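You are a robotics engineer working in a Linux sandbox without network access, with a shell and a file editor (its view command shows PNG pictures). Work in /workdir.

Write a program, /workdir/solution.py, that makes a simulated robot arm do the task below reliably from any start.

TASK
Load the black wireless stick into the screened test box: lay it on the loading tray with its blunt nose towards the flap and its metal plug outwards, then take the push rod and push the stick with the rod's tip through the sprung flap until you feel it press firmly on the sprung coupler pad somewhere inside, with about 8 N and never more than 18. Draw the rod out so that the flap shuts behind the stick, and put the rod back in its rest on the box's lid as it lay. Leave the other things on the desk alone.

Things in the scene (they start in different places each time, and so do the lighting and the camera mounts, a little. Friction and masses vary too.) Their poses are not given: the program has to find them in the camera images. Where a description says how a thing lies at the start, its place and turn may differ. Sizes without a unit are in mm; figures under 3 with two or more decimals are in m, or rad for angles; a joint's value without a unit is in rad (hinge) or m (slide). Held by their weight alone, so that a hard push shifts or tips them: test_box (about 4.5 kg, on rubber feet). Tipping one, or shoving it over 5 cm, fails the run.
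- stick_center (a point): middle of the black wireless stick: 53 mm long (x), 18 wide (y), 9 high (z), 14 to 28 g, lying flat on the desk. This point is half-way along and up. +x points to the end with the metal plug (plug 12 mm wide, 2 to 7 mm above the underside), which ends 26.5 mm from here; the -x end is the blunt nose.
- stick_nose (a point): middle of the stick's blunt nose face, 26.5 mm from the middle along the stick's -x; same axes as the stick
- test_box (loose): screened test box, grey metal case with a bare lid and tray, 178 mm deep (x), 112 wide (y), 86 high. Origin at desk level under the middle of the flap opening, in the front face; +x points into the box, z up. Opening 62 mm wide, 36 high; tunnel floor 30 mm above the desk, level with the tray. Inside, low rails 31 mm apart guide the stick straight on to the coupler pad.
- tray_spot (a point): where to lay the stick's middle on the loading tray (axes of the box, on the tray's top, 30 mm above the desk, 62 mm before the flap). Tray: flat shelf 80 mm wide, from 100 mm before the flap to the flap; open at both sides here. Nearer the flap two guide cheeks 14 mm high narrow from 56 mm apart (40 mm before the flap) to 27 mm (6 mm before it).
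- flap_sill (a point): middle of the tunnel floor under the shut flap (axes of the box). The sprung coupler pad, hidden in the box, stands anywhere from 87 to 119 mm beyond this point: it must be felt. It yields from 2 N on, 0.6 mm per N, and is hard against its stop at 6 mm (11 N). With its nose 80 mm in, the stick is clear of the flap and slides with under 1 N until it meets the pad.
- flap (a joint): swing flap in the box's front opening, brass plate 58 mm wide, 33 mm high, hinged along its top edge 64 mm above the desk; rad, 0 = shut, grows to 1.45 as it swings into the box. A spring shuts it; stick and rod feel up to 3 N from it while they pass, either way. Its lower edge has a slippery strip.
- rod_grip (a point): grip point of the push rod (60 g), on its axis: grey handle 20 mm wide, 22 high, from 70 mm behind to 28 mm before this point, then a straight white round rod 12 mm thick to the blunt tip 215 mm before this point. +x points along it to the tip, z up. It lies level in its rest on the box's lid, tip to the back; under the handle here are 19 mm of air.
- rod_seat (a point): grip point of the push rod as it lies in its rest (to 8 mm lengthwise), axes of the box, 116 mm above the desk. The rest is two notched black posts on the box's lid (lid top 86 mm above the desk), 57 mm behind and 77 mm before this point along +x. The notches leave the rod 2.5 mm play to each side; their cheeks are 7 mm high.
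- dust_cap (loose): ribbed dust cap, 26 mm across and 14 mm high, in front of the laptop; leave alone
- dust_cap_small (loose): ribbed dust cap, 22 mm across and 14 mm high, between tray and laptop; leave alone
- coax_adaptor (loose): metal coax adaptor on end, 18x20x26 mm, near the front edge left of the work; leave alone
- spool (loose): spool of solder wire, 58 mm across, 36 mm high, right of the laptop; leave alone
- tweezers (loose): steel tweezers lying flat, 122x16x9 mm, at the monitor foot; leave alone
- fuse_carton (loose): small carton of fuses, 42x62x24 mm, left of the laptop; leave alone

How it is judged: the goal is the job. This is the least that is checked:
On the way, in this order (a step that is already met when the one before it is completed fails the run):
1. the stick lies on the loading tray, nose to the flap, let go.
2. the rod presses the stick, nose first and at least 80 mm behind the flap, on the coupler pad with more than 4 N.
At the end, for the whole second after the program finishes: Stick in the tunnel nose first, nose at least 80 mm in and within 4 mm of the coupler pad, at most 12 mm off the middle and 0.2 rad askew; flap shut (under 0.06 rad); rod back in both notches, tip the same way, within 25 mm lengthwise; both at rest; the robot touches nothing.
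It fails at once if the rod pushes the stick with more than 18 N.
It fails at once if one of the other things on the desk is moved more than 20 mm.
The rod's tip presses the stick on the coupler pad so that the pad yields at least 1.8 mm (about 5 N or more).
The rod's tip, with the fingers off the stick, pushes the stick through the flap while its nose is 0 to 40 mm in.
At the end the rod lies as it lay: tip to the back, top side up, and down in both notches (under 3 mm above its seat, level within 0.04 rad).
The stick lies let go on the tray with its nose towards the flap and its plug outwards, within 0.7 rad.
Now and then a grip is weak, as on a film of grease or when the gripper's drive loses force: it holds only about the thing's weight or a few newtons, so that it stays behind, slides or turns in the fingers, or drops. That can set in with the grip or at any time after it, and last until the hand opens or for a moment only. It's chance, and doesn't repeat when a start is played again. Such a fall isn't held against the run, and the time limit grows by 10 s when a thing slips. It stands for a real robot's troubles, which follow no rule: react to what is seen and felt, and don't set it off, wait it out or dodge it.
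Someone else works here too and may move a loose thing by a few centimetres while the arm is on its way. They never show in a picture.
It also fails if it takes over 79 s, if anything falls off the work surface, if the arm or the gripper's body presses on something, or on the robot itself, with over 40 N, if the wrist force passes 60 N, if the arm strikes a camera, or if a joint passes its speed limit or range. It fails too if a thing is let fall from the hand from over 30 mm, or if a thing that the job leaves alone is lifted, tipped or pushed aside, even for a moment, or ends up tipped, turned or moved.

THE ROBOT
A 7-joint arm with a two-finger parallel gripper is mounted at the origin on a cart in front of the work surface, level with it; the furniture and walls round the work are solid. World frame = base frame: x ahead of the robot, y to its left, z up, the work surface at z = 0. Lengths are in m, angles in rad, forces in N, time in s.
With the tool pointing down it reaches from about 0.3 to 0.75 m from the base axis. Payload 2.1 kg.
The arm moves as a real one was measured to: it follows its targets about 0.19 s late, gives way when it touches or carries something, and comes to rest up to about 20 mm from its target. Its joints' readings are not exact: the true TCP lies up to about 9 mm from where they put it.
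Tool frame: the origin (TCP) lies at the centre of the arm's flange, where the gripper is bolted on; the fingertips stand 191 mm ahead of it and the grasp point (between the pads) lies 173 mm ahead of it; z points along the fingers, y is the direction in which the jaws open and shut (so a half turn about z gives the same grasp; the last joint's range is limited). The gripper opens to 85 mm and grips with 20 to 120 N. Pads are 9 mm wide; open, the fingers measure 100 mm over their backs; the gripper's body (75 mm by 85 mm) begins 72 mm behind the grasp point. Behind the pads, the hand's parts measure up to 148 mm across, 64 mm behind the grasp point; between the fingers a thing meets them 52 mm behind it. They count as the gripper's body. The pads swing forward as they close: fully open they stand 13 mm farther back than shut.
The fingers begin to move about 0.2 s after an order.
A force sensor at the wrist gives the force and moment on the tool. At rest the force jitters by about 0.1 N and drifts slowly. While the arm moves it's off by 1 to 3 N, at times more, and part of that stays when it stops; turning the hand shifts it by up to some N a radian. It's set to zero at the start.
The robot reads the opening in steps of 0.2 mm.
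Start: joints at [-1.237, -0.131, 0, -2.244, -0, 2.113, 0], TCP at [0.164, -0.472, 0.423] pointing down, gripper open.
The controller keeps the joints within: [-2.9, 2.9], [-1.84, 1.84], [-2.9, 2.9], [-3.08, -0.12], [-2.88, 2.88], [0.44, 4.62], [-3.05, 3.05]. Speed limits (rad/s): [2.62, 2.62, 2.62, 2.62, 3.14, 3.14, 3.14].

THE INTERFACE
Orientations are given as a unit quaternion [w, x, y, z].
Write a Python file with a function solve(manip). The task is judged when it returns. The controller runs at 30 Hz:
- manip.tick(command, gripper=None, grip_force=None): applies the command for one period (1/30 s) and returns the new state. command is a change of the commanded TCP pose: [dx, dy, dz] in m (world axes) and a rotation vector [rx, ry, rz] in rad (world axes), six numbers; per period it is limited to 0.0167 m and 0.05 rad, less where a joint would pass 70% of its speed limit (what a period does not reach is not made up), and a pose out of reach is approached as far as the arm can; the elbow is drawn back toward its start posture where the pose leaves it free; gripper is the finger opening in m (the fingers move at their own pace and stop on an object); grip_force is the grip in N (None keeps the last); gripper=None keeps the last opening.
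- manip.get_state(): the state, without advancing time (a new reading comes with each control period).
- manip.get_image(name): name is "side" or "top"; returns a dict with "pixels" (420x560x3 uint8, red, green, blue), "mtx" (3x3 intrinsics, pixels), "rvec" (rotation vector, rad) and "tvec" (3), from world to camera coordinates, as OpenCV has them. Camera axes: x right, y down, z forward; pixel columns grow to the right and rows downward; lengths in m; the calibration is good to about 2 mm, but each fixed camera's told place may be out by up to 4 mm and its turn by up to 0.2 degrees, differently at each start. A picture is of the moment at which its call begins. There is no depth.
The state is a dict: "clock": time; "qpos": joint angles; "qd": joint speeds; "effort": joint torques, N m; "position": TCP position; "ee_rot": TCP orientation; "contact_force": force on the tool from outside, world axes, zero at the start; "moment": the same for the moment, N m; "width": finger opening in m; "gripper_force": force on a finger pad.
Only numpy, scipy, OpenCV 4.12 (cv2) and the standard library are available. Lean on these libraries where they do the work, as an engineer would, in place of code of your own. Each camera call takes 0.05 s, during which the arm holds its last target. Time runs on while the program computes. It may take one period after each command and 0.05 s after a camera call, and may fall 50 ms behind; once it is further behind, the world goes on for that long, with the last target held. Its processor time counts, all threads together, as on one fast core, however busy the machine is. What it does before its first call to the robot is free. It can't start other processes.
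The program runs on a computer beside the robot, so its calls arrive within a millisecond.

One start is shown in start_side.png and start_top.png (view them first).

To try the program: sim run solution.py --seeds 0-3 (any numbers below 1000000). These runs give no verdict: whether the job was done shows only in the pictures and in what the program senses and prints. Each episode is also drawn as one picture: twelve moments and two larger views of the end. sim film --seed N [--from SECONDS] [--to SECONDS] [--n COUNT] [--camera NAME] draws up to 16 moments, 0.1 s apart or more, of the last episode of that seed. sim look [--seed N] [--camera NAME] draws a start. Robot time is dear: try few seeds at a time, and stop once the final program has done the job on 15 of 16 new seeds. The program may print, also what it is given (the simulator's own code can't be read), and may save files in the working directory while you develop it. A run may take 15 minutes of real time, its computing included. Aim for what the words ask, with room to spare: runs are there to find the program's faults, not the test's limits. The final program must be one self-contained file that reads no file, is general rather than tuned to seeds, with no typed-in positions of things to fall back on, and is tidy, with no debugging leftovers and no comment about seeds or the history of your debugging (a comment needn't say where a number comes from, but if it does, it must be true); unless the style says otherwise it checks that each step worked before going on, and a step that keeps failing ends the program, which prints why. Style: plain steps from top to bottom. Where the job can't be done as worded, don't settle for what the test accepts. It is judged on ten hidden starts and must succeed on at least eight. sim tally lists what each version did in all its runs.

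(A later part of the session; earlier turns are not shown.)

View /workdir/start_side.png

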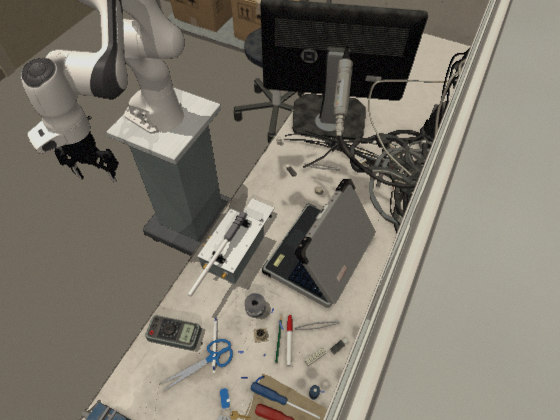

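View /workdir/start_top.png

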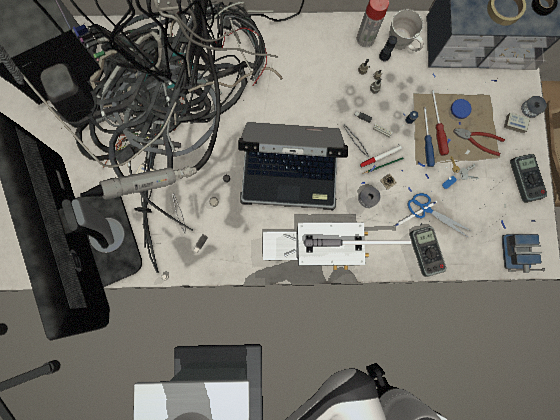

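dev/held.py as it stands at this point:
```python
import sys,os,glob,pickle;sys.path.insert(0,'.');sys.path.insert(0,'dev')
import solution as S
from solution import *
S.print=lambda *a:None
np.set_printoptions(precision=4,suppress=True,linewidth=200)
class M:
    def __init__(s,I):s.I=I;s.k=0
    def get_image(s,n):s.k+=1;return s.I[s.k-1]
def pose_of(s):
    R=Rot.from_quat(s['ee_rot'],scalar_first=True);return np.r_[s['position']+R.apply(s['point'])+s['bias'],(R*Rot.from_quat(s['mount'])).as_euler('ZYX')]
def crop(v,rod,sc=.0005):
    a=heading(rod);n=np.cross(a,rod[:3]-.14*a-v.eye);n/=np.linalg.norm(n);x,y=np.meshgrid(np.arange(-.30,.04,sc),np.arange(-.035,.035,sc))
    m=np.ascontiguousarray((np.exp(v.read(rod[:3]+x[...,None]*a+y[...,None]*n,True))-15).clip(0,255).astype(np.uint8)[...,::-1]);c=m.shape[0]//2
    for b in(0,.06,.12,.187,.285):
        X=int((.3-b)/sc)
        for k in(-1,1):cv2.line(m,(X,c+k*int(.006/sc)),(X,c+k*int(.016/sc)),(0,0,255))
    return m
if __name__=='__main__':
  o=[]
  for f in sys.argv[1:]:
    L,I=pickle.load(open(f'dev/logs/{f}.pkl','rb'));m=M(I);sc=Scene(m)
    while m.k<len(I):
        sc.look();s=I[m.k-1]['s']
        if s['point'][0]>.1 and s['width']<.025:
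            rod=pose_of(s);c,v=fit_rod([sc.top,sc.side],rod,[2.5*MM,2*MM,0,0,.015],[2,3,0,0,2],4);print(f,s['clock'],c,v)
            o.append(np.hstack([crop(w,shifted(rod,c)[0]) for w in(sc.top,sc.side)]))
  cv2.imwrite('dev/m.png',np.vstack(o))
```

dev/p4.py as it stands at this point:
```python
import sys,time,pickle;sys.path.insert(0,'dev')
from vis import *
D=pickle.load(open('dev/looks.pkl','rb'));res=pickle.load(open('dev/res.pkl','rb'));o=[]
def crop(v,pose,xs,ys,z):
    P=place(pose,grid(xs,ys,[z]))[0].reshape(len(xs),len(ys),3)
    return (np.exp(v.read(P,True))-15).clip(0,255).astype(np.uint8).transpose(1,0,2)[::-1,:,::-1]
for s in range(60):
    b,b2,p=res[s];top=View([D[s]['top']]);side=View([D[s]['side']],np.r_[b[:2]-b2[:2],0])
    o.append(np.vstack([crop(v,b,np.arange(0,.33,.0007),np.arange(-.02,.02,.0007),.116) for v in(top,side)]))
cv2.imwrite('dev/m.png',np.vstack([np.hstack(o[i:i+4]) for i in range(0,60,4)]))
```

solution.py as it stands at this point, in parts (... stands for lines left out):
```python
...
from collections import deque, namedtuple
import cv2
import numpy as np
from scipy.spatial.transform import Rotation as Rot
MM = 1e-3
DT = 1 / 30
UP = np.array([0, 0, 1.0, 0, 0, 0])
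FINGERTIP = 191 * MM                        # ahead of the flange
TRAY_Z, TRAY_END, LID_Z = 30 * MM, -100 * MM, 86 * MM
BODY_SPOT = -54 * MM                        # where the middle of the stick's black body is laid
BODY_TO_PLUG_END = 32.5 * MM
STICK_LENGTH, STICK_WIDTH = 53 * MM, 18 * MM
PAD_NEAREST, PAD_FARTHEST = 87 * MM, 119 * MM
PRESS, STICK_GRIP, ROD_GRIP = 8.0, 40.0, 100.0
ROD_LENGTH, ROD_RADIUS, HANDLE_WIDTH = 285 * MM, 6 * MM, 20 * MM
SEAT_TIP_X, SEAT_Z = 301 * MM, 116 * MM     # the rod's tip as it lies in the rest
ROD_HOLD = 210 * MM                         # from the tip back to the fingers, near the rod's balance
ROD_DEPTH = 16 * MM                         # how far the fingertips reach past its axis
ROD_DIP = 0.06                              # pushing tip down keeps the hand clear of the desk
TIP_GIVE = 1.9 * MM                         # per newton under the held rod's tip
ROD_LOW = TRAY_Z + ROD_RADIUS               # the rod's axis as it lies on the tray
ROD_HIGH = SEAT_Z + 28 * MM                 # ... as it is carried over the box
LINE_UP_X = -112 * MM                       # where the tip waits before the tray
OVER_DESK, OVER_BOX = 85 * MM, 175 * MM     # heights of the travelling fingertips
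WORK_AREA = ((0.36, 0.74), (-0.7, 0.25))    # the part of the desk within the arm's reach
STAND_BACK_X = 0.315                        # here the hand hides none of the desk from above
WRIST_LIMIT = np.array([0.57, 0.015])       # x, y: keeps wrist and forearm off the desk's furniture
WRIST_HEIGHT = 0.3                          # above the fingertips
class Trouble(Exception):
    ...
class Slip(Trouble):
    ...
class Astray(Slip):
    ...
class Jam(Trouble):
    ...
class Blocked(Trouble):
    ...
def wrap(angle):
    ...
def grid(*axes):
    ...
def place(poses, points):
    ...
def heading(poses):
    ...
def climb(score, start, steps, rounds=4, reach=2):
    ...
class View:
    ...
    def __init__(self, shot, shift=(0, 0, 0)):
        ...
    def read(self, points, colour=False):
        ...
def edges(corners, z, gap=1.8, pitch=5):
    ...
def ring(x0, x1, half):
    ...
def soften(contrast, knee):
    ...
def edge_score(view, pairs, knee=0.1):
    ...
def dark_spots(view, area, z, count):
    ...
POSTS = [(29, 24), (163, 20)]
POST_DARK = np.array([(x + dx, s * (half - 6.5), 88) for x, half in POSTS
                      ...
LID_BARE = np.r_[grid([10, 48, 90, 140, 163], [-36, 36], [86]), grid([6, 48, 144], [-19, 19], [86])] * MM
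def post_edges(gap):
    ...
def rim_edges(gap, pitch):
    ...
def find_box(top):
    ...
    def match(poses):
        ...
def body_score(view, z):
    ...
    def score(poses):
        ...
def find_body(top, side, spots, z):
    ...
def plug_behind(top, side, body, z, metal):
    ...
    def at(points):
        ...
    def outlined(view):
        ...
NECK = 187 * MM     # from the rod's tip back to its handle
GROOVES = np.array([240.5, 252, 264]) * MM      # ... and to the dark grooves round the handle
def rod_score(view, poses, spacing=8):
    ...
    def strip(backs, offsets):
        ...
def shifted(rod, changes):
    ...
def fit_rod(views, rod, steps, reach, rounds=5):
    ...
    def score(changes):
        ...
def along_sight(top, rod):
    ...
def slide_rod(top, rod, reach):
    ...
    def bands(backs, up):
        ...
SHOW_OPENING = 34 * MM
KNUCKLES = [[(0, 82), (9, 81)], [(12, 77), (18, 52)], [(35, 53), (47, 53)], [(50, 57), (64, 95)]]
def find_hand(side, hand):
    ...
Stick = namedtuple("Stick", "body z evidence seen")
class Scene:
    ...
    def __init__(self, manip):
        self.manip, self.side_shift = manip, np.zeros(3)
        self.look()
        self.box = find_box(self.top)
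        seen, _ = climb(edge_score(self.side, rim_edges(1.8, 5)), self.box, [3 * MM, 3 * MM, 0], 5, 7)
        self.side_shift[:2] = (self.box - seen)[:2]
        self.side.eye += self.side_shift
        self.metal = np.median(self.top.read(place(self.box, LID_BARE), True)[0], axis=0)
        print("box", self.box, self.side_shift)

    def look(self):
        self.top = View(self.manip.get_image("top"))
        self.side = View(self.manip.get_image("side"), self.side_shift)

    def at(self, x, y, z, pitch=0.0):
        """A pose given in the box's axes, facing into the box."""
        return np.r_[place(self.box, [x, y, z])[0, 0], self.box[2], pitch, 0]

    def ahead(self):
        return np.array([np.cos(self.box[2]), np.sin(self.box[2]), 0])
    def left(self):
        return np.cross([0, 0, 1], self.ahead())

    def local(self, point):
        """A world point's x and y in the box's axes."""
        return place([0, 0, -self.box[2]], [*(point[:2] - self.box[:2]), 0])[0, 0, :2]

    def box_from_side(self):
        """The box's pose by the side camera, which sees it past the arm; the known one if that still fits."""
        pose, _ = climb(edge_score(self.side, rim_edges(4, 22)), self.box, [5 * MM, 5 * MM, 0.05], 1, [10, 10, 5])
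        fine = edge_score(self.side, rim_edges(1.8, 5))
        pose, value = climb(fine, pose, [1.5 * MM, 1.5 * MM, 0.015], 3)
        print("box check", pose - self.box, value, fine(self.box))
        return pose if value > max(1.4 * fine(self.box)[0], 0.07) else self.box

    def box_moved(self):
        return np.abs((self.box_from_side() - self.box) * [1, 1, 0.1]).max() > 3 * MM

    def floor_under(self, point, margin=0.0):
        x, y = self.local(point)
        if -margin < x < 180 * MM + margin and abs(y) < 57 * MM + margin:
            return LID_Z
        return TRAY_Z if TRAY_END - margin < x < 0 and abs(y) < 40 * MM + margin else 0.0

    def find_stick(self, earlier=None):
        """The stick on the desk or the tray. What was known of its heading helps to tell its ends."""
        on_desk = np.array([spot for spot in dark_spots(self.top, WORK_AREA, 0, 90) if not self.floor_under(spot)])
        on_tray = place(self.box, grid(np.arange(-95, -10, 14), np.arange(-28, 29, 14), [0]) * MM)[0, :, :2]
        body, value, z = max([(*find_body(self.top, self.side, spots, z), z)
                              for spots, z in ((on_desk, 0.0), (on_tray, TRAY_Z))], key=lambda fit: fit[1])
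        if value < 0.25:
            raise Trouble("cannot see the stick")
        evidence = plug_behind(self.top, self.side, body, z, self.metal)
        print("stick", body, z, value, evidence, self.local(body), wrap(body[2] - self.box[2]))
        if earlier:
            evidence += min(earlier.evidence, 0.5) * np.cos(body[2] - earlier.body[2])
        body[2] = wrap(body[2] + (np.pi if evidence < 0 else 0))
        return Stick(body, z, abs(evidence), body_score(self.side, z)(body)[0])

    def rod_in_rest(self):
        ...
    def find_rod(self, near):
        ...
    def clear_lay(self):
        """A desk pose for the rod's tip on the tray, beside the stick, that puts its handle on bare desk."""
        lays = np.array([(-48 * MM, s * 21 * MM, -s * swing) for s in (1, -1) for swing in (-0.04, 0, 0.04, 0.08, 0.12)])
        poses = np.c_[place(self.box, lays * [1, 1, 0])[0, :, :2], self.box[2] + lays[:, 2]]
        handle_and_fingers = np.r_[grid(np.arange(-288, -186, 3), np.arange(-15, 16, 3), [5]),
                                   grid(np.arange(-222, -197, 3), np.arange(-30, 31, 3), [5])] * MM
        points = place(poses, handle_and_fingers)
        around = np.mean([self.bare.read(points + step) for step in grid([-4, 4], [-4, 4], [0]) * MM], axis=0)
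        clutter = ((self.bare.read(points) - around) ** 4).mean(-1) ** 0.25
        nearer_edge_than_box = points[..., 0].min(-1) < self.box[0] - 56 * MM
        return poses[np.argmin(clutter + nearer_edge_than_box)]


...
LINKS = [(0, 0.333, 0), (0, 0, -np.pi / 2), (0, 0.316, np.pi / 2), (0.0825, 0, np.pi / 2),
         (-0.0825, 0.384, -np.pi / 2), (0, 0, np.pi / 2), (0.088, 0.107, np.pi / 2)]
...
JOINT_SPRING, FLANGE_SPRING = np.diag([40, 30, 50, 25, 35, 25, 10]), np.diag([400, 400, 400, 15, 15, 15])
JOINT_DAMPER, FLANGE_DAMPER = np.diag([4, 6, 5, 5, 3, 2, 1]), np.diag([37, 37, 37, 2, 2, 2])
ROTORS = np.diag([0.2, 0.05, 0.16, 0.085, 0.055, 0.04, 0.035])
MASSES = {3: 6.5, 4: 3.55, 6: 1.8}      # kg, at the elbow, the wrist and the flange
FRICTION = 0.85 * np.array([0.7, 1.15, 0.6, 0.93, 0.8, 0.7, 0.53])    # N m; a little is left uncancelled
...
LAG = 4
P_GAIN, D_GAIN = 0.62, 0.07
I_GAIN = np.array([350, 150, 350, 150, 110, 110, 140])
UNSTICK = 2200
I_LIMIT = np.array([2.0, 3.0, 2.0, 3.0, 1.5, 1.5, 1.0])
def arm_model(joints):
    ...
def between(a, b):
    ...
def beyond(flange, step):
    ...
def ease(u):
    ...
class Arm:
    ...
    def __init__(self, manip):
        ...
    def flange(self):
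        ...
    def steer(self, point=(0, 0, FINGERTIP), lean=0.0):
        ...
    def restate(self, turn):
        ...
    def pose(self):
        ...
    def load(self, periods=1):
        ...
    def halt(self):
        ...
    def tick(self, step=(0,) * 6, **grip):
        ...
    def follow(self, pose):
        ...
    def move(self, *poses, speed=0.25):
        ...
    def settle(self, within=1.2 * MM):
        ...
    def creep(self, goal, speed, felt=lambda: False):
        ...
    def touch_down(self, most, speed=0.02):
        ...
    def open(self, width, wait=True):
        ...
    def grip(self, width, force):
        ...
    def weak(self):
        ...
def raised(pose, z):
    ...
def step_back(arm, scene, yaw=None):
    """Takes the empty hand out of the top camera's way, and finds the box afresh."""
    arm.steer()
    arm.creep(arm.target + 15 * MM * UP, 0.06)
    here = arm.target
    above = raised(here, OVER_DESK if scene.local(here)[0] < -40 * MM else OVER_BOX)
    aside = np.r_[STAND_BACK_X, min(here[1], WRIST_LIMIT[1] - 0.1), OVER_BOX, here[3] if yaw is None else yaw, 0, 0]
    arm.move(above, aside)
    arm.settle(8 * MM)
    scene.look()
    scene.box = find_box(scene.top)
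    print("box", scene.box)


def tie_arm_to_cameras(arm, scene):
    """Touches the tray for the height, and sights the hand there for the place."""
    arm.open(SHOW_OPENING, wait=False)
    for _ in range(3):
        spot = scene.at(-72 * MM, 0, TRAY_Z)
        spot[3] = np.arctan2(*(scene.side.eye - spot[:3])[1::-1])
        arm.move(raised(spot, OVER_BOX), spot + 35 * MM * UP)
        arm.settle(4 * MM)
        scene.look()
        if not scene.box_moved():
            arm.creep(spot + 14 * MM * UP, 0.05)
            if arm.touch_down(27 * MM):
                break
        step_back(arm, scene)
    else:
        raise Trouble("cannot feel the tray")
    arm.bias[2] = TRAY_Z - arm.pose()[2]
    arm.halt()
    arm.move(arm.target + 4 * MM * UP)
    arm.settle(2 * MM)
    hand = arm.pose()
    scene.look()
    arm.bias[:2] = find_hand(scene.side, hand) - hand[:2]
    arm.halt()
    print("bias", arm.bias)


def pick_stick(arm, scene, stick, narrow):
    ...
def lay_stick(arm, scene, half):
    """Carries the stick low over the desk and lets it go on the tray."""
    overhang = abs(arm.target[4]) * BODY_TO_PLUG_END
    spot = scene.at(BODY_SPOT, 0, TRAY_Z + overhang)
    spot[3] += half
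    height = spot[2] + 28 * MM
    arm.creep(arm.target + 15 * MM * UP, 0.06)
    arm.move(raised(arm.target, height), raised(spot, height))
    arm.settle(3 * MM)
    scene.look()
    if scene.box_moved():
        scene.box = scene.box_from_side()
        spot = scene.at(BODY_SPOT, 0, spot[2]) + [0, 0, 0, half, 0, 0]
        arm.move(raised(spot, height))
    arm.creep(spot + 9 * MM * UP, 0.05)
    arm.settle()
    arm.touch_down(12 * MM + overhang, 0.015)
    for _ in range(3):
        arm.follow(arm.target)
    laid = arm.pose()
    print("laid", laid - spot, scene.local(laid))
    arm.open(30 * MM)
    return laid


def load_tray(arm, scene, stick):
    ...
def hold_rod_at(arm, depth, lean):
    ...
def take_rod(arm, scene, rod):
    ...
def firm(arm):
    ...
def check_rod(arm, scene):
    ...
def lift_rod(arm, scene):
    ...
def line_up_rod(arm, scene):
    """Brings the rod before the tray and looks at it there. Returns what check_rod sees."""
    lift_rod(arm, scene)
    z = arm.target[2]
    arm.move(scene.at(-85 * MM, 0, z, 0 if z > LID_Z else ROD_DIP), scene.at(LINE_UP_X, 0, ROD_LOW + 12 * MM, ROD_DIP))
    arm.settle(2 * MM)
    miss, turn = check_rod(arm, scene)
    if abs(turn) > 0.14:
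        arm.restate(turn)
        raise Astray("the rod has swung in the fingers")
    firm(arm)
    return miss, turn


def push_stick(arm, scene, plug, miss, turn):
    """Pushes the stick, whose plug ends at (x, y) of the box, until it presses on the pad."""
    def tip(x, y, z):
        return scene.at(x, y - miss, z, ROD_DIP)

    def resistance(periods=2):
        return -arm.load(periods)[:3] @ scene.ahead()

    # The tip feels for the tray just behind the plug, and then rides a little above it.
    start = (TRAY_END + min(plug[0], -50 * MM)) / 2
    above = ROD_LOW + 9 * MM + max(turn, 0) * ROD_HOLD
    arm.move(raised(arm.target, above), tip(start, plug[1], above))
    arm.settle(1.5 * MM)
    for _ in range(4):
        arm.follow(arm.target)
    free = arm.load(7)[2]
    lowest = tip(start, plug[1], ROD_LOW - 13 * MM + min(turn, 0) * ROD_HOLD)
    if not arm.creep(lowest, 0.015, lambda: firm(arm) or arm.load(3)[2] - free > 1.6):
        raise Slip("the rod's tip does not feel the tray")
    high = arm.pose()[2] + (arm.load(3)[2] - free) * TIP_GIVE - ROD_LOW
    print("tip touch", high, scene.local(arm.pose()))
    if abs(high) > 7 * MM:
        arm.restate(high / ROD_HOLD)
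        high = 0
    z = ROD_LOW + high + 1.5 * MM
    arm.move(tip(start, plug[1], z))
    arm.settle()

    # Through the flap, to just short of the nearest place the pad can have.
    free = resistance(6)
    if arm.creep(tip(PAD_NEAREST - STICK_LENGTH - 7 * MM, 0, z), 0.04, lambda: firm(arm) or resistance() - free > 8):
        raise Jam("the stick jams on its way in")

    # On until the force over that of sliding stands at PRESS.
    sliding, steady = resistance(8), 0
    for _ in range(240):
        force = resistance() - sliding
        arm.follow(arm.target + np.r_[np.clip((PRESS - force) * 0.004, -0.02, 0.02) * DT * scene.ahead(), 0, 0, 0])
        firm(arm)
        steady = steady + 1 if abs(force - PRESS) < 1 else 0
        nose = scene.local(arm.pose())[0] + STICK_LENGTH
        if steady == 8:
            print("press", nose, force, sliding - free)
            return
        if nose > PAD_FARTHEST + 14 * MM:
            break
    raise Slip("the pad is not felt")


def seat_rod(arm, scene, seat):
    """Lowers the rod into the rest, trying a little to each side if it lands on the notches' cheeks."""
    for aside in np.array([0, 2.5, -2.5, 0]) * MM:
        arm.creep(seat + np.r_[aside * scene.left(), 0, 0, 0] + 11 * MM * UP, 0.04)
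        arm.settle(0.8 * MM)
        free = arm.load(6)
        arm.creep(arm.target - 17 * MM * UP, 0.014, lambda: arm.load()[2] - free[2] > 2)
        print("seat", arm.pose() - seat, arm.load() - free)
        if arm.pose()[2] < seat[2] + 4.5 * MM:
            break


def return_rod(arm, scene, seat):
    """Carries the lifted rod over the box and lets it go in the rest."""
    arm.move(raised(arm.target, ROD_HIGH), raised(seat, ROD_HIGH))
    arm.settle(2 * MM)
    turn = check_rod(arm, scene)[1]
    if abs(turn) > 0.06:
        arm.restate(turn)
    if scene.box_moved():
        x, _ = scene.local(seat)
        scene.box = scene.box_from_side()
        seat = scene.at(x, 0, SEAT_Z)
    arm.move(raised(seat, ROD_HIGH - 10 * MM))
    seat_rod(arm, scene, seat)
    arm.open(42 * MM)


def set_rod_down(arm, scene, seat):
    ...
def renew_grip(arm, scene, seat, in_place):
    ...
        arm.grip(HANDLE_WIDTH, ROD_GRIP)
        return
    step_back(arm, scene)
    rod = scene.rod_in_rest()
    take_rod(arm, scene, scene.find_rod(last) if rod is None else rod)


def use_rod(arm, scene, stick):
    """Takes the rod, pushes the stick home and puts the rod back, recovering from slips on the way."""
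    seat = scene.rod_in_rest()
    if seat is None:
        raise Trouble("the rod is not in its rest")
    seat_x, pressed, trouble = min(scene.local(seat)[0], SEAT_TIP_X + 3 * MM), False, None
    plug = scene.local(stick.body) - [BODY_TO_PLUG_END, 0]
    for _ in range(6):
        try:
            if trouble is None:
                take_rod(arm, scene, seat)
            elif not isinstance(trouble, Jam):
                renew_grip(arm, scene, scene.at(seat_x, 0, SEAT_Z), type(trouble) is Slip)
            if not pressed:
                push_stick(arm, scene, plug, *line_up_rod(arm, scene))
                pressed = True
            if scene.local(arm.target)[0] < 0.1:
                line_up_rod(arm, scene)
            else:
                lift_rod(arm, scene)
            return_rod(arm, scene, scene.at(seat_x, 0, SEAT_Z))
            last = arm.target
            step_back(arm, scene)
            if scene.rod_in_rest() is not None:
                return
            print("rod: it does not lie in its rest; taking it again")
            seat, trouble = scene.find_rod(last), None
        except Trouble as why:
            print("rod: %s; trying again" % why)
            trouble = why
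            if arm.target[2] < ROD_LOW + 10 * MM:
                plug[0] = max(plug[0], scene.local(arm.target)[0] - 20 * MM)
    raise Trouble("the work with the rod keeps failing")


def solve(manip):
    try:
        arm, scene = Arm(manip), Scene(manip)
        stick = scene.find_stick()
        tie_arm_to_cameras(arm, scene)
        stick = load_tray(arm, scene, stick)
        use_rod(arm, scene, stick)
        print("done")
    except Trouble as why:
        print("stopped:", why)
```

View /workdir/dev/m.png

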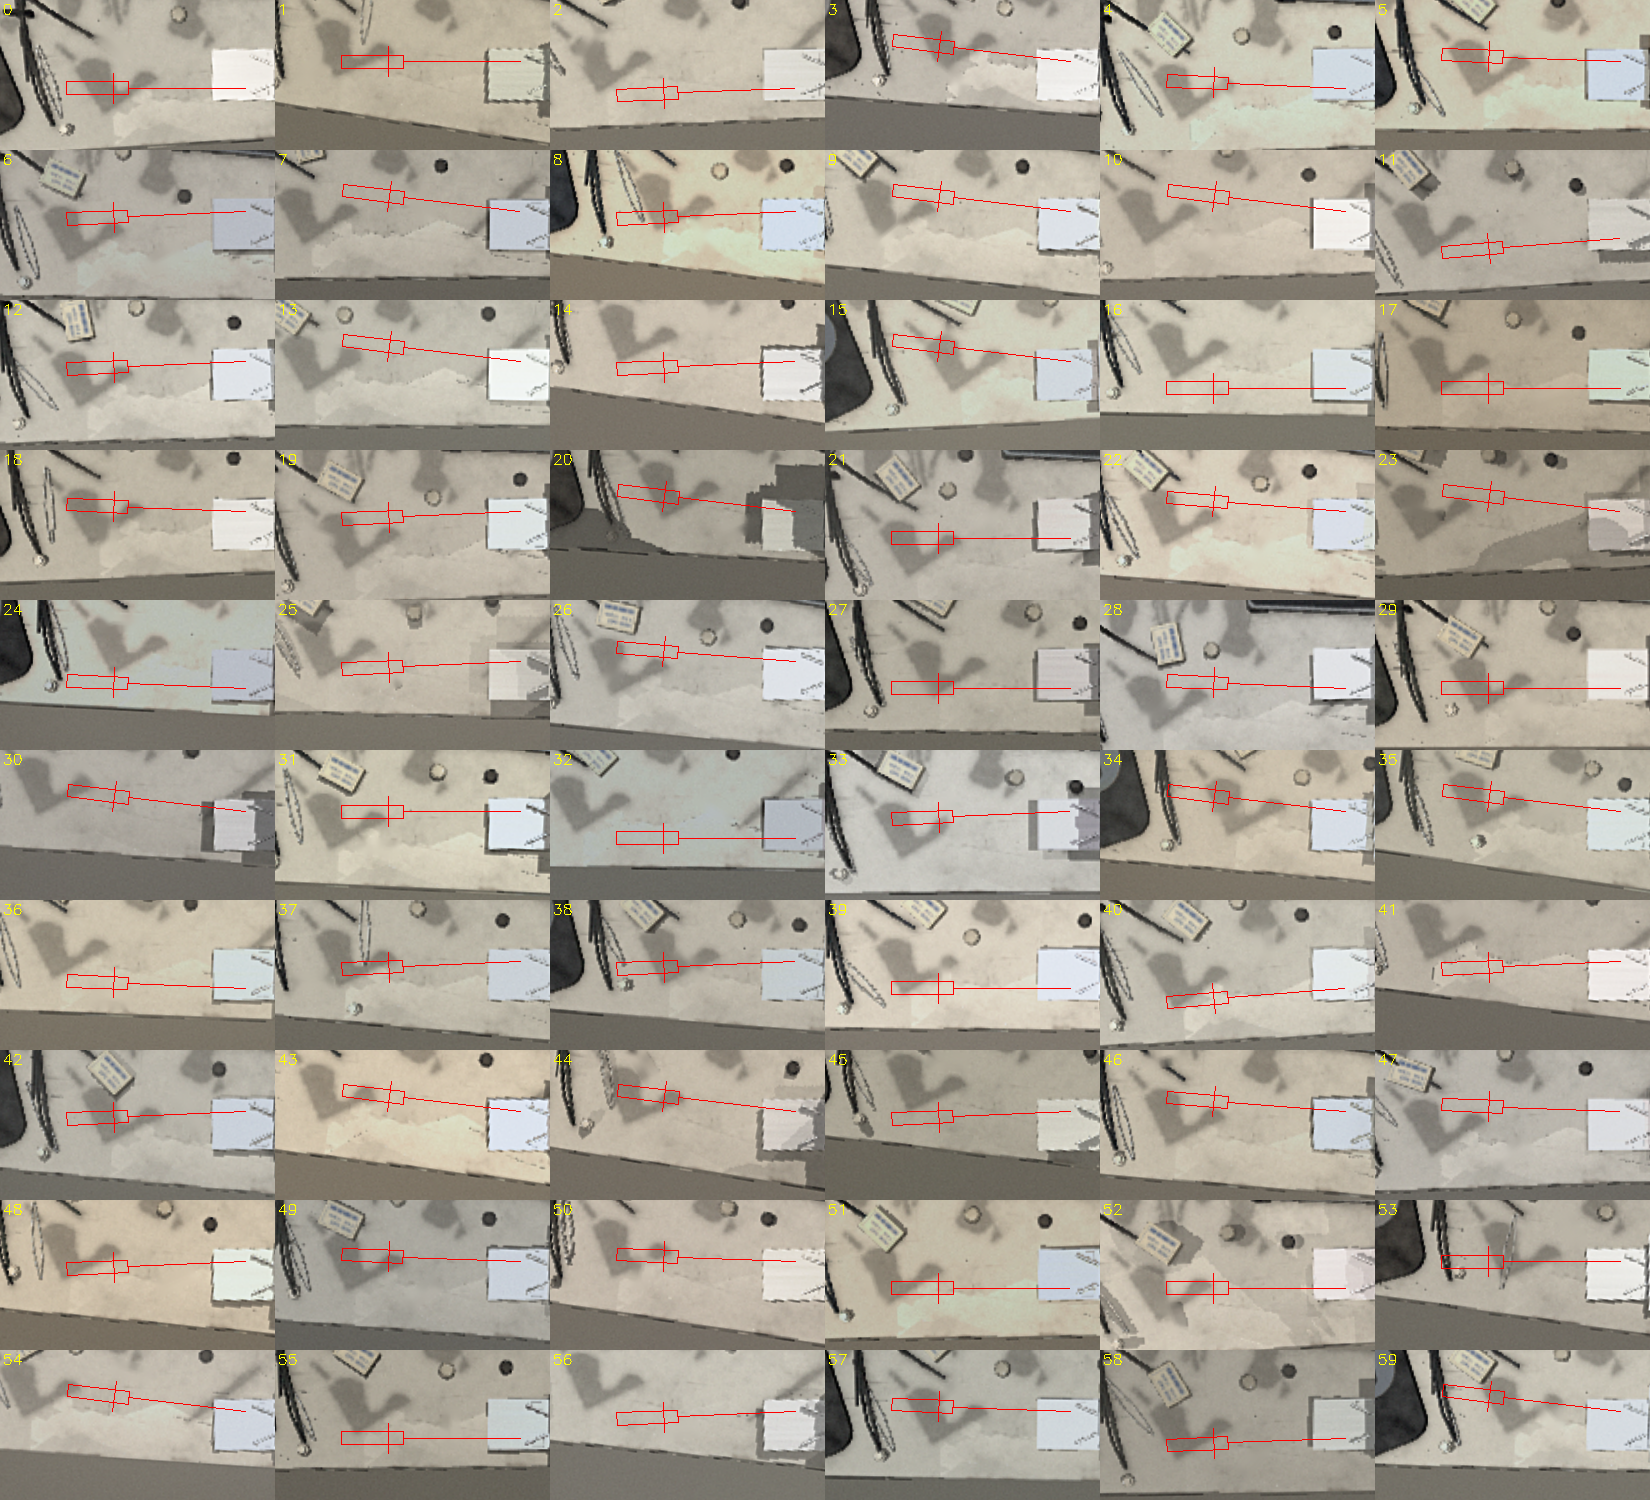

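```bash
cd /workdir && python3 - <<'E'
import re
s=open('solution.py').read()
def rep(a,b):
    global s
    assert s.count(a)==1,(s.count(a),a)
    s=s.replace(a,b)
def between(a,b,new):
    global s
    i=s.index(a);j=s.index(b,i) if b else len(s)
    s=s[:i]+new+s[j:]
rep('''        self.look()
        self.box = find_box(self.top)
        seen, _''','''        self.survey()
        seen, _''')
rep('''    def at(self, x, y, z, pitch=0.0):''','''    def survey(self):
        """Looks while the arm is out of the way."""
        self.look()
        self.bare, self.box = self.top, find_box(self.top)

    def at(self, x, y, z, pitch=0.0):''')
between('    def box_from_side(self):','    def floor_under','''    def box_moved(self):
        """Asks the side camera, which sees past the arm; if the box has moved, takes its new pose."""
        coarse, fine = edge_score(self.side, rim_edges(4, 22)), edge_score(self.side, rim_edges(1.8, 5))
        pose, _ = climb(coarse, self.box, [5 * MM, 5 * MM, 0.05], 1, [10, 10, 5])
        pose, value = climb(fine, pose, [1.5 * MM, 1.5 * MM, 0.015], 3)
        print("box check", pose - self.box, value, fine(self.box))
        moved = np.abs((pose - self.box) * [1, 1, 0.1]).max() > 3 * MM
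        if moved and value > max(1.4 * fine(self.box)[0], 0.07):
            self.box = pose
            return True
        return False

''')
rep('''    def find_stick(self, earlier=None):''','''    def body_on_tray(self):
        spots = place(self.box, grid(np.arange(-95, -10, 14), np.arange(-28, 29, 14), [0]) * MM)[0, :, :2]
        return find_body(self.top, self.side, spots, TRAY_Z)

    def find_stick(self, earlier=None):''')
between('        on_desk = np.array([spot','        if value < 0.25:','''        spots = np.array([spot for spot in dark_spots(self.top, WORK_AREA, 0, 90) if not self.floor_under(spot)])
        body, value, z = max((*find_body(self.top, self.side, spots, 0.0), 0.0), (*self.body_on_tray(), TRAY_Z),
                             key=lambda fit: fit[1])
''')
rep('''        """A desk pose for the rod's tip on the tray, beside the stick, that puts its handle on bare desk."""''',
'''        """A desk pose for the rod's tip, beside the stick, that puts its handle on bare desk; or None."""''')
rep('''        nearer_edge_than_box = points[..., 0].min(-1) < self.box[0] - 56 * MM
        return poses[np.argmin(clutter + nearer_edge_than_box)]
''','''        clutter[points[..., 0].min(-1) < self.box[0] - 56 * MM] = np.inf    # nearer the desk's edge than the box
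        print("lay", clutter.min())
        return poses[clutter.argmin()] if clutter.min() < 0.1 else None
''')
rep('''    scene.look()
    scene.box = find_box(scene.top)
''','''    scene.survey()
''')
rep('''    spot = scene.at(BODY_SPOT, 0, TRAY_Z + overhang)
    spot[3] += half
''','''    turned = np.array([0, 0, 0, half, 0, 0])
    spot = scene.at(BODY_SPOT, 0, TRAY_Z + overhang) + turned
''')
rep('''        scene.box = scene.box_from_side()
        spot = scene.at(BODY_SPOT, 0, spot[2]) + [0, 0, 0, half, 0, 0]
''','''        spot = scene.at(BODY_SPOT, 0, spot[2]) + turned
''')
rep('''    miss, turn = check_rod(arm, scene)
    if abs(turn) > 0.14:''','''    miss, turn = check_rod(arm, scene)
    scene.box_moved()
    if abs(turn) > 0.14:''')
rep('''        if nose > PAD_FARTHEST + 14 * MM:
            break
    raise Slip("the pad is not felt")''','''        if nose > PAD_FARTHEST + 17 * MM:
            break
    raise Astray("the pad is not felt")''')
between('def seat_rod(','def solve(manip)','''def seat_rod(arm, scene, seat_x):
    """Carries the lifted rod over the box and lowers it into the rest, its tip at seat_x."""
    arm.move(raised(arm.target, ROD_HIGH), scene.at(seat_x, 0, ROD_HIGH))
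    arm.settle(2 * MM)
    turn = check_rod(arm, scene)[1]
    if abs(turn) > 0.06:
        arm.restate(turn)
    scene.box_moved()
    arm.move(scene.at(seat_x, 0, ROD_HIGH - 10 * MM))
    # If it lands high, on the notches' cheeks, it is tried a little to each side.
    for aside in np.array([0, -2.5, 2.5, 0]) * MM:
        arm.creep(scene.at(seat_x, aside, SEAT_Z + 11 * MM), 0.04)
        arm.settle(0.8 * MM)
        free = arm.load(6)
        arm.creep(arm.target - 17 * MM * UP, 0.014, lambda: arm.load()[2] - free[2] > 2)
        print("seat", arm.pose() - scene.at(seat_x, 0, SEAT_Z), arm.load() - free)
        if arm.pose()[2] < SEAT_Z + 4.5 * MM:
            break


def set_rod_down(arm, scene, seat_x):
    """Brings the rod down on the nearest safe support: the tunnel, the tray and the desk, or its rest."""
    (x, y), z, free = scene.local(arm.target), arm.target[2], arm.load(6)[2]
    if z < LID_Z and x > 0:
        # With its tip under the flap the rod stays level by itself.
        low = scene.at(x - 2 * MM, y, ROD_LOW + 1.5 * MM)
    elif z < LID_Z and (lay := scene.clear_lay()) is not None:
        on_tray = scene.local(lay)[0] - TRAY_END
        rise = 24 * MM / (ROD_LENGTH - on_tray)
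        low = np.r_[lay[:2], ROD_LOW + 1.5 * MM + rise * on_tray, lay[2], -rise, 0]
        above = np.r_[lay[:2], ROD_LOW + 20 * MM, lay[2], 0, 0]
        arm.move(raised(arm.target, above[2]), above)
    elif abs(x - seat_x) < 15 * MM and z < SEAT_Z + 14 * MM:
        low = scene.at(x, y, SEAT_Z)
    else:
        return seat_rod(arm, scene, seat_x)
    arm.creep(low, 0.03, lambda: arm.load()[2] - free > 4)


def renew_grip(arm, scene, seat_x, in_place):
    """Sets the rod down and grips it again, in place or else wherever it is seen to lie."""
    arm.held_width = None
    if ROD_RADIUS < arm.state["width"] < HANDLE_WIDTH + 3 * MM:
        set_rod_down(arm, scene, seat_x)
    in_place = in_place and abs(arm.state["width"] - HANDLE_WIDTH) < 5 * MM
    arm.open(32 * MM if in_place else 42 * MM)
    last = arm.target
    if in_place:
        hold_rod_at(arm, ROD_DEPTH, arm.lean)
        arm.move(last)
        arm.settle()
        arm.grip(HANDLE_WIDTH, ROD_GRIP)
        return
    step_back(arm, scene)
    rod = scene.rod_in_rest()
    take_rod(arm, scene, scene.find_rod(last) if rod is None else rod)


def use_rod(arm, scene, stick):
    """Takes the rod, pushes the stick home and puts the rod back, recovering from slips on the way."""
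    rod = scene.rod_in_rest()
    seat_x = SEAT_TIP_X if rod is None else min(scene.local(rod)[0], SEAT_TIP_X + 4 * MM)
    last = scene.at(seat_x, 0, SEAT_Z)
    plug_y, pressed, trouble = scene.local(stick.body)[1], False, None
    for _ in range(6):
        try:
            if trouble is None:
                take_rod(arm, scene, scene.find_rod(last) if rod is None else rod)
            elif not isinstance(trouble, Jam):
                renew_grip(arm, scene, seat_x, in_place=type(trouble) is Slip)
            if not pressed:
                push_stick(arm, scene, plug_y, *line_up_rod(arm, scene))
                pressed = True
            if arm.target[2] < LID_Z:
                line_up_rod(arm, scene)
            else:
                lift_rod(arm, scene)
            seat_rod(arm, scene, seat_x)
            arm.open(42 * MM)
            last = arm.target
            step_back(arm, scene)
            rod, trouble = scene.rod_in_rest(), None
            if rod is not None:
                return
            print("rod: it does not lie in its rest; taking it again")
        except Trouble as why:
            print("rod: %s; trying again" % why)
            trouble = why
    raise Trouble("the work with the rod keeps failing")


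''')
rep('''def push_stick(arm, scene, plug, miss, turn):
    """Pushes the stick, whose plug ends at (x, y) of the box, until it presses on the pad."""''','''def push_stick(arm, scene, plug_y, miss, turn):
    """Pushes the stick through the flap and on until it presses on the pad."""''')
rep('''    start = (TRAY_END + min(plug[0], -50 * MM)) / 2
''','''    start = (TRAY_END + BODY_SPOT - BODY_TO_PLUG_END) / 2
''')
s=s.replace('plug[1]','plug_y')
rep('''        use_rod(arm, scene, stick)
''','''        use_rod(arm, scene, stick)
        print("tray", scene.body_on_tray()[1])
        if scene.body_on_tray()[1] > 0.3:
            raise Trouble("the stick is back on the tray")
''')
rep('''def solve(manip):
''','''def solve(manip):
    cv2.setNumThreads(1)
''')
open('solution.py','w').write(s)
E
cat > dev/t9.py <<'E'
from held import *
D=pickle.load(open('dev/looks.pkl','rb'))
class M2:
    def get_image(s,n):return s.d[n]
m=M2();C=[];T=[]
S.print=lambda *a:C.append(a[1]) if a[0]=='lay' else None
for s in range(60):
    m.d=D[s];sc=Scene(m)
    st=sc.find_stick();T.append(sc.body_on_tray()[1])
    px=D[s]['top']['pixels'];mask=np.zeros(px.shape[:2],np.uint8)
    q=(place(st.body,grid([-.038,.026],[-.014,.014],[.005]))[0]-sc.top.eye)@sc.top.matrix.T
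    cv2.fillConvexPoly(mask,cv2.convexHull(np.round(q[:,:2]/q[:,2:]).astype(np.int32)),1)
    sc.bare=View(dict(D[s]['top'],pixels=cv2.inpaint(px,mask,3,cv2.INPAINT_TELEA)))
    sc.clear_lay()
print([(int(i),round(float(C[i]),3)) for i in np.argsort(C)[::-1][:20]]);print(np.sort(T)[-8:])
E
python3 dev/t9.py
```

```text
[(59, 0.355), (53, 0.297), (34, 0.25), (8, 0.14), (37, 0.119), (38, 0.117), (20, 0.095), (15, 0.073), (3, 0.069), (41, 0.068), (42, 0.051), (24, 0.048), (44, 0.042), (40, 0.04), (48, 0.039), (49, 0.039), (51, 0.039), (50, 0.039), (29, 0.039), (1, 0.038)]
[0.0022 0.003  0.0272 0.0308 0.0338 0.0466 0.052  0.105 ]
```

```bash
cd /workdir && python3 - <<'E'
s=open('solution.py').read()
def rep(a,b):
    global s
    assert s.count(a)==1,(s.count(a),a)
    s=s.replace(a,b)
rep('''def push_stick(arm, scene, plug_y, miss, turn):
    """Pushes the stick through the flap and on until it presses on the pad."""''','''def push_stick(arm, scene, plug, miss, turn):
    """Pushes the stick, whose plug was laid at (x, y) of the box, until it presses on the pad."""''')
rep('''(TRAY_END + BODY_SPOT - BODY_TO_PLUG_END) / 2''','(TRAY_END + plug[0]) / 2')
rep('''    plug_y, pressed, trouble = scene.local(stick.body)[1], False, None
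''','''    plug = scene.local(stick.body) - [BODY_TO_PLUG_END, 0]
    pressed, trouble = False, None
''')
rep('scene, plug_y, *','scene, plug, *')
s=s.replace('plug_y','plug[1]')
open('solution.py','w').write(s)
E
cat > dev/fault.py <<'E'

_armed=[];_count={};_weak=[False];_drop=[None]
def _hook(name):
    f=globals()[name]
    def g(*a,**k):
        _count[name]=_count.get(name,0)+1
        for n,c,d,kind in FAULTS:
            if n==name and c==_count[name]:_armed.append((_R[0].st['clock']+d,kind))
        return f(*a,**k)
    globals()[name]=g
for _n in {f[0] for f in FAULTS}:_hook(_n)
_tick=_Rec.tick
def _t(s,c,**k):
    t=s.st['clock']
    for e in list(_armed):
        if t>=e[0]:
            _armed.remove(e);print('INJECT',e[1])
            if e[1]=='weak':_weak[0]=True
            else:k['gripper']=0.027;_drop[0]=t+0.6;e=None;return _tick(s,c,**k)
    if k.get('gripper'):_weak[0]=False;_drop[0]=None
    if _drop[0] and t>_drop[0]:k['gripper']=0.0;_drop[0]=None
    st=_tick(s,c,**k)
    return dict(st,gripper_force=8.0) if _weak[0] else st
_Rec.tick=_t
E
cat > dev/gof.sh <<'E'
#!/bin/bash
cd /workdir; (cat solution.py dev/rec.py; echo "FAULTS=$2"; cat dev/fault.py) > dev/run.py; sim run dev/run.py --seeds $1 2>&1 | tee -a dev/all.txt
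E
chmod +x dev/gof.sh; dev/gof.sh 15 "[('line_up_rod',1,2.0,'weak'),('line_up_rod',3,0.3,'weak')]" | cut -c1-220
```

```text
seed 15: ran (55.87 s, 0.13 s of it while the program computed)
  peaks (forces smoothed over 0.04 s; joint_speed as a share of its limit): {'wrist_N': 10.07, 'joint_speed': 0.46}
  printed:
    0.0 box [ 0.4814 -0.2192 -1.6218] [-0.0002  0.0024  0.    ]
    0.0 stick [0.5568 0.0354 2.1075] 0.0 0.45852834 -0.23331666 [-0.2581  0.0622] -2.5538426535897907
    2.7 box check [ 0.0004  0.0004 -0.0037] 0.16084193 [0.1608]
    4.7 hand 0.7419334 [-0.0055  0.007   0.    ]
    4.7 bias [-0.0055  0.007  -0.0036]
    6.8 hover 0.19176449 0.26854372 [ 0.5568  0.0354  0.     -1.0341  0.0584  0.0347]
    8.8 desk True [-0.0003  0.0001  0.0006  0.0001  0.0004 -0.0006]
    10.0 grip 0.015251 41.3268268572574 [ 0.2562  0.3449 -0.4293 -0.004  -0.0132  0.0048]
    12.3 box check [0. 0. 0.] 0.1603046 [0.1603]
    14.2 laid [ 0.001  -0.0001  0.0007  0.0002 -0.0002  0.0038] [-0.0539  0.001 ]
    16.7 box [ 0.4814 -0.2191 -1.6218]
    16.7 stick [ 0.4858 -0.1633  1.475 ] 0.03 0.63024104 -0.21940431 [-0.056   0.0015] 3.0968426535897953
    16.7 residual 0.0004230118768929346
    16.7 in rest -0.00499999999999997 [ 0.      0.0001  0.     -0.0019  0.    ] 0.30289483 [ 0.0002 -0.    ]
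    18.3 box check [-0.0004  0.      0.0037] 0.13232662 [0.132]
    19.9 at rod [ 0.4767 -0.4188  0.7475 -0.4303  0.002   0.0139] 0.2915476389854257
    20.5 grip 0.01661 98.88883210914173 [ 0.0418 -0.3712  0.1458 -0.0219  0.0625  0.0148]
    20.5 held [-0.0004 -0.0006 -0.0005  0.0024  0.0009  0.0008]
    22.5 INJECT weak
    24.0 held rod [ 0.     -0.0013  0.     -0.0045  0.0031] 0.18260962 0.003125 0.18260962 (array([ 0.    , -0.0011,  0.    , -0.0045,  0.    ]), np.float32(0.113696486))
    24.0 box check [-0.0004 -0.0004  0.0037] 0.18639755 [0.1855]
    24.0 rod: the grip has gone weak; trying again
    24.0 lay 0.07196478
    27.6 grip 0.016157 98.66705163297411 [ 0.0411  0.0441  0.4529  0.0229 -0.0642  0.0023]
    29.7 held rod [ 0.      0.0013  0.     -0.0225  0.0219] 0.16041023 0.021875000000000002 0.16041023 (array([ 0.    ,  0.0021,  0.    , -0.0255,  0.    ]), np.float32(0.10930259))
    29.7 box check [-0.0004 -0.0004  0.0037] 0.18660003 [0.186]
    32.5 tip touch 0.0014311914324682956 [-0.0931  0.0052]
    38.7 press 0.1103678300314676 7.115276803639872 2.585499181139489
    39.0 INJECT weak
    39.1 rod: the grip has gone weak; trying again
    42.3 grip 0.016308 98.02952719910536 [-0.2265 -0.4038 -1.3117 -0.1645  0.0197 -0.0023]
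    46.2 held rod [ 0.     -0.0009  0.     -0.015   0.0125] 0.17844698 0.0125 0.17844698 (array([ 0.    , -0.0009,  0.    , -0.0135,  0.    ]), np.float32(0.10605568))
    46.2 box check [-0.0004 -0.0004  0.0037] 0.18142703 [0.18]
    49.0 held rod [ 0.      0.0043  0.      0.0135 -0.0469] 0.14158393 -0.046875 0.14158393 (array([ 0.    , -0.0026,  0.    ,  0.0195,  0.    ]), np.float32(-0.019021776))
    49.0 box check [-0.0004 -0.0011  0.0038] 0.13742712 [0.1351]
    50.4 seat [-0.0004 -0.0002  0.009  -0.0009  0.0002 -0.0002] [-0.2457 -0.3039  2.2342  0.2376  0.0757  0.0564]
    51.9 seat [-0.0031  0.0004  0.0031 -0.0002 -0.0001 -0.0005] [-0.6488 -0.0132  5.3472  0.3454  0.1466  0.0449]
    54.4 box [ 0.4813 -0.2193 -1.6226]
    54.4 in rest -0.008499999999999973 [ 0.      0.0003  0.     -0.0066  0.    ] 0.29358602 [ 0.0007 -0.0002]
    54.4 tray 0.00071460626
    54.4 done
    /workdir/dev/logs/221642654.pkl
seed 15 drawn, picture: /workdir/pics/film_21_15.png
1 run
```

View /workdir/pics/film_21_15.png

```bash
cd /workdir && dev/gof.sh 20 "[('lay_stick',1,0.35,'drop'),('push_stick',1,3.6,'drop')]" | cut -c1-220
```

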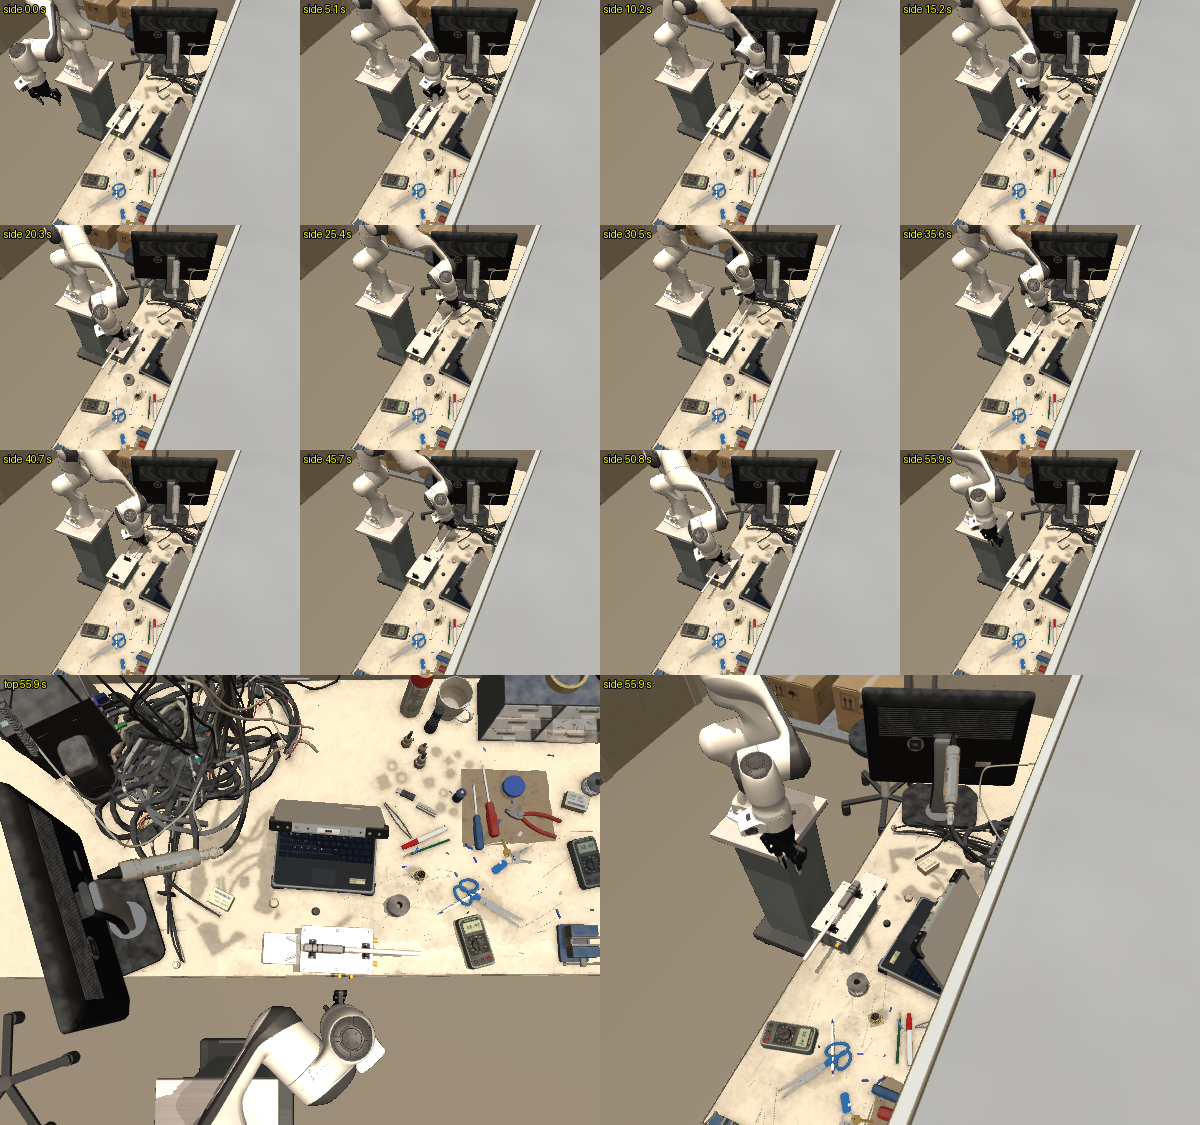

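```text
seed 20: ran (79.07 s, 1.57 s of it while the program computed)
  peaks (forces smoothed over 0.04 s; joint_speed as a share of its limit): {'wrist_N': 9.64, 'joint_speed': 0.64}; upsets: ['stick was moved 26 mm at 1.4 s']
  printed:
    0.0 box [ 0.4693 -0.2481 -1.5143] [-0.0053  0.0024  0.    ]
    0.0 stick [ 0.4583 -0.1083  1.9225] 0.0 0.44261938 -0.6073115 [-0.1403 -0.0032] -2.846342653589791
    2.6 box check [0. 0. 0.] 0.1691985 [0.1692]
    4.5 hand 0.63761944 [-0.006 -0.001  0.   ]
    4.5 bias [-0.006  -0.001  -0.0035]
    6.3 hover 0.51280856 -0.3696612 [ 0.4583 -0.1083  0.     -1.2191  0.     -0.    ]
    6.3 stick: the stick has been moved; looking again
    8.7 box [ 0.4693 -0.2482 -1.5143]
    8.7 stick [ 0.4365 -0.0925  1.9275] 0.0 0.58505785 -0.3685012 [-0.1573 -0.024 ] -2.8413426535897903
    10.2 hover 0.54077387 0.54519206 [ 0.4365 -0.0925  0.     -1.2141  0.     -0.    ]
    12.2 desk True [-0.0003  0.0002 -0.0006 -0.0007  0.0006 -0.0006]
    13.3 grip 0.0151 40.97664141096175 [-0.1342 -0.2566  0.0185 -0.0196  0.0005  0.0098]
    13.6 INJECT drop
    14.6 stick: it has slid out of the grip; looking again
    17.0 box [ 0.4693 -0.2482 -1.5143]
    17.0 stick [ 0.4394 -0.0943  1.97  ] 0.0 0.53963166 -0.34050772 [-0.1554 -0.0212] -2.798842653589791
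    18.5 hover 0.45143628 0.47411868 [ 0.4394 -0.0943  0.     -1.1716  0.     -0.    ]
    20.6 desk True [ 0.      0.0001 -0.0006 -0.0005  0.0001  0.0002]
    21.6 grip 0.015402 38.447804858442396 [-0.0624  0.1395 -0.3545 -0.0068  0.003   0.0033]
    23.5 box check [0. 0. 0.] 0.16716874 [0.1672]
    25.4 laid [ 0.0012 -0.0002  0.0015  0.0001 -0.0012  0.0044] [-0.0538  0.0012]
    27.8 box [ 0.4693 -0.2482 -1.5143]
    27.8 stick [ 0.4682 -0.1934  1.5875] 0.03 0.4060378 -0.49874973 [-0.0548  0.002 ] 3.101842653589796
    27.8 residual 0.0008262044149901751
    27.8 in rest -0.006499999999999971 [ 0.     -0.0002  0.     -0.0066  0.    ] 0.334499 [ 0.0002 -0.0007]
    29.4 box check [ 0.0004 -0.0004  0.    ] 0.15345502 [0.1522]
    30.8 at rod [ 1.2569 -0.2646  1.159  -0.2721 -0.0174 -0.0043] 0.19437757692452565
    31.4 grip 0.01661 98.86937917061005 [-0.0907 -0.1502  0.6099  0.0348  0.0498  0.0502]
    31.4 held [-0.0006 -0.0004 -0.0002  0.0001 -0.0004 -0.0013]
    34.8 held rod [ 0.     -0.0021  0.     -0.0135 -0.0219] 0.21301973 -0.021875000000000002 0.21301973 (array([ 0.    , -0.0017,  0.    , -0.015 ,  0.    ]), np.float32(0.21245223))
    34.8 box check [0. 0. 0.] 0.19774206 [0.1977]
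    36.9 tip touch -0.0028241154250596145 [-0.0939  0.0071]
    38.4 INJECT drop
    38.6 rod: the grip has gone weak; trying again
    38.6 lay 0.13088593
    41.0 held rod [ 0.     -0.0011  0.      0.0345 -0.0969] 0.006501196 -0.5125 0.029030576 (array([0.    , 0.0036, 0.    , 0.009 , 0.    ]), np.float32(-0.027215214))
    41.0 box check [ 0.0004 -0.0008  0.    ] 0.15575235 [0.1536]
    45.4 seat [-0.0003  0.     -0.0061  0.0001  0.0004 -0.0005] [-0.3398 -0.1323  0.1801  0.0005  0.0092  0.0017]
    48.1 box [ 0.4733 -0.3067  1.6057]
    48.1 in rest -0.011999999999999976 [ 0.      0.0021  0.     -0.0206  0.    ] 0.13321829 [0.0033 0.0006]
    48.1 found rod 0.12875716 [-0.1211 -0.0556] 0.08227688772115982 -3.1048277734840823 -0.030436105034923982
    50.6 box check [ 0.002  -0.0374  0.0237] 0.09310511 [0.0594]
    50.6 rod: the box has been moved; trying again
    53.0 box [ 0.4694 -0.2481 -1.5156]
    53.0 in rest -0.02799999999999999 [ 0.     -0.005   0.     -0.0591  0.    ] 0.016978234 [-0.0013 -0.0092]
    53.0 found rod 0.13424715 [0.1809 0.0539] 0.08224592739563495 0.017593895374229174 -0.027903022209548583
    55.0 box check [0. 0. 0.] 0.1968147 [0.1968]
    56.4 at rod [ 1.2496 -0.3519  1.0369 -0.2308 -0.0339 -0.0025] 0.19462932086975912
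    57.0 grip 0.0 0.0 [ 0.1134  0.2166 -0.0711 -0.0051  0.0009 -0.0034]
    57.0 rod: the fingers closed to 0 mm; trying again
    59.9 box [ 0.4694 -0.2482 -1.5156]
    59.9 in rest -0.01649999999999998 [ 0.     -0.0043  0.     -0.06    0.    ] 0.026049819 [-0.0006 -0.0086]
    59.9 found rod 0.13655953 [0.1803 0.0534] 0.08227718041873146 0.015015988354479148 -0.03043767100851271
    61.9 box check [0. 0. 0.] 0.19591062 [0.1959]
    63.3 at rod [ 1.4365 -0.1021  1.1071 -0.2291 -0.032  -0.0056] 0.1943168208697591
    63.9 grip 0.0 0.0 [-0.0315  0.0865 -0.1716  0.0089 -0.0079  0.0037]
    63.9 rod: the fingers closed to 0 mm; trying again
    66.8 box [ 0.4694 -0.2481 -1.5156]
    66.8 in rest -0.01649999999999998 [ 0.     -0.0052  0.     -0.0478  0.    ] 0.028022176 [-0.0022 -0.0086]
    66.8 found rod 0.13108915 [0.1809 0.0535] 0.08173989068601736 0.0181851850082011 -0.025503464443719714
    68.8 box check [0. 0. 0.] 0.19179432 [0.1918]
    70.2 at rod [ 1.2414 -0.3107  0.846  -0.2376 -0.0368 -0.0053] 0.19462932086975912
    70.8 grip 0.0 0.0 [ 0.0807 -0.1403 -0.0365  0.0043  0.0101  0.0026]
    70.8 rod: the fingers closed to 0 mm; trying again
    73.6 box [ 0.4693 -0.2481 -1.5148]
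    73.6 in rest -0.02799999999999999 [ 0.     -0.0045  0.     -0.0675  0.    ] 0.0189145 [-0.0003 -0.0094]
    73.6 found rod 0.1306051 [0.181  0.0533] 0.08170247709204326 0.014857659145379287 -0.022936238209424534
    75.7 box check [0. 0. 0.] 0.19515033 [0.1952]
    77.1 at rod [ 1.2936 -0.1514  0.949  -0.2332 -0.0276 -0.0153] 0.19458460306930878
    77.7 grip 0.0 0.0 [-0.0488  0.2309 -0.0039 -0.0081 -0.0032  0.0064]
    77.7 rod: the fingers closed to 0 mm; trying again
    77.7 stopped: the work with the rod keeps failing
    /workdir/dev/logs/221838209.pkl
seed 20 drawn, picture: /workdir/pics/film_22_20.png
1 run
```

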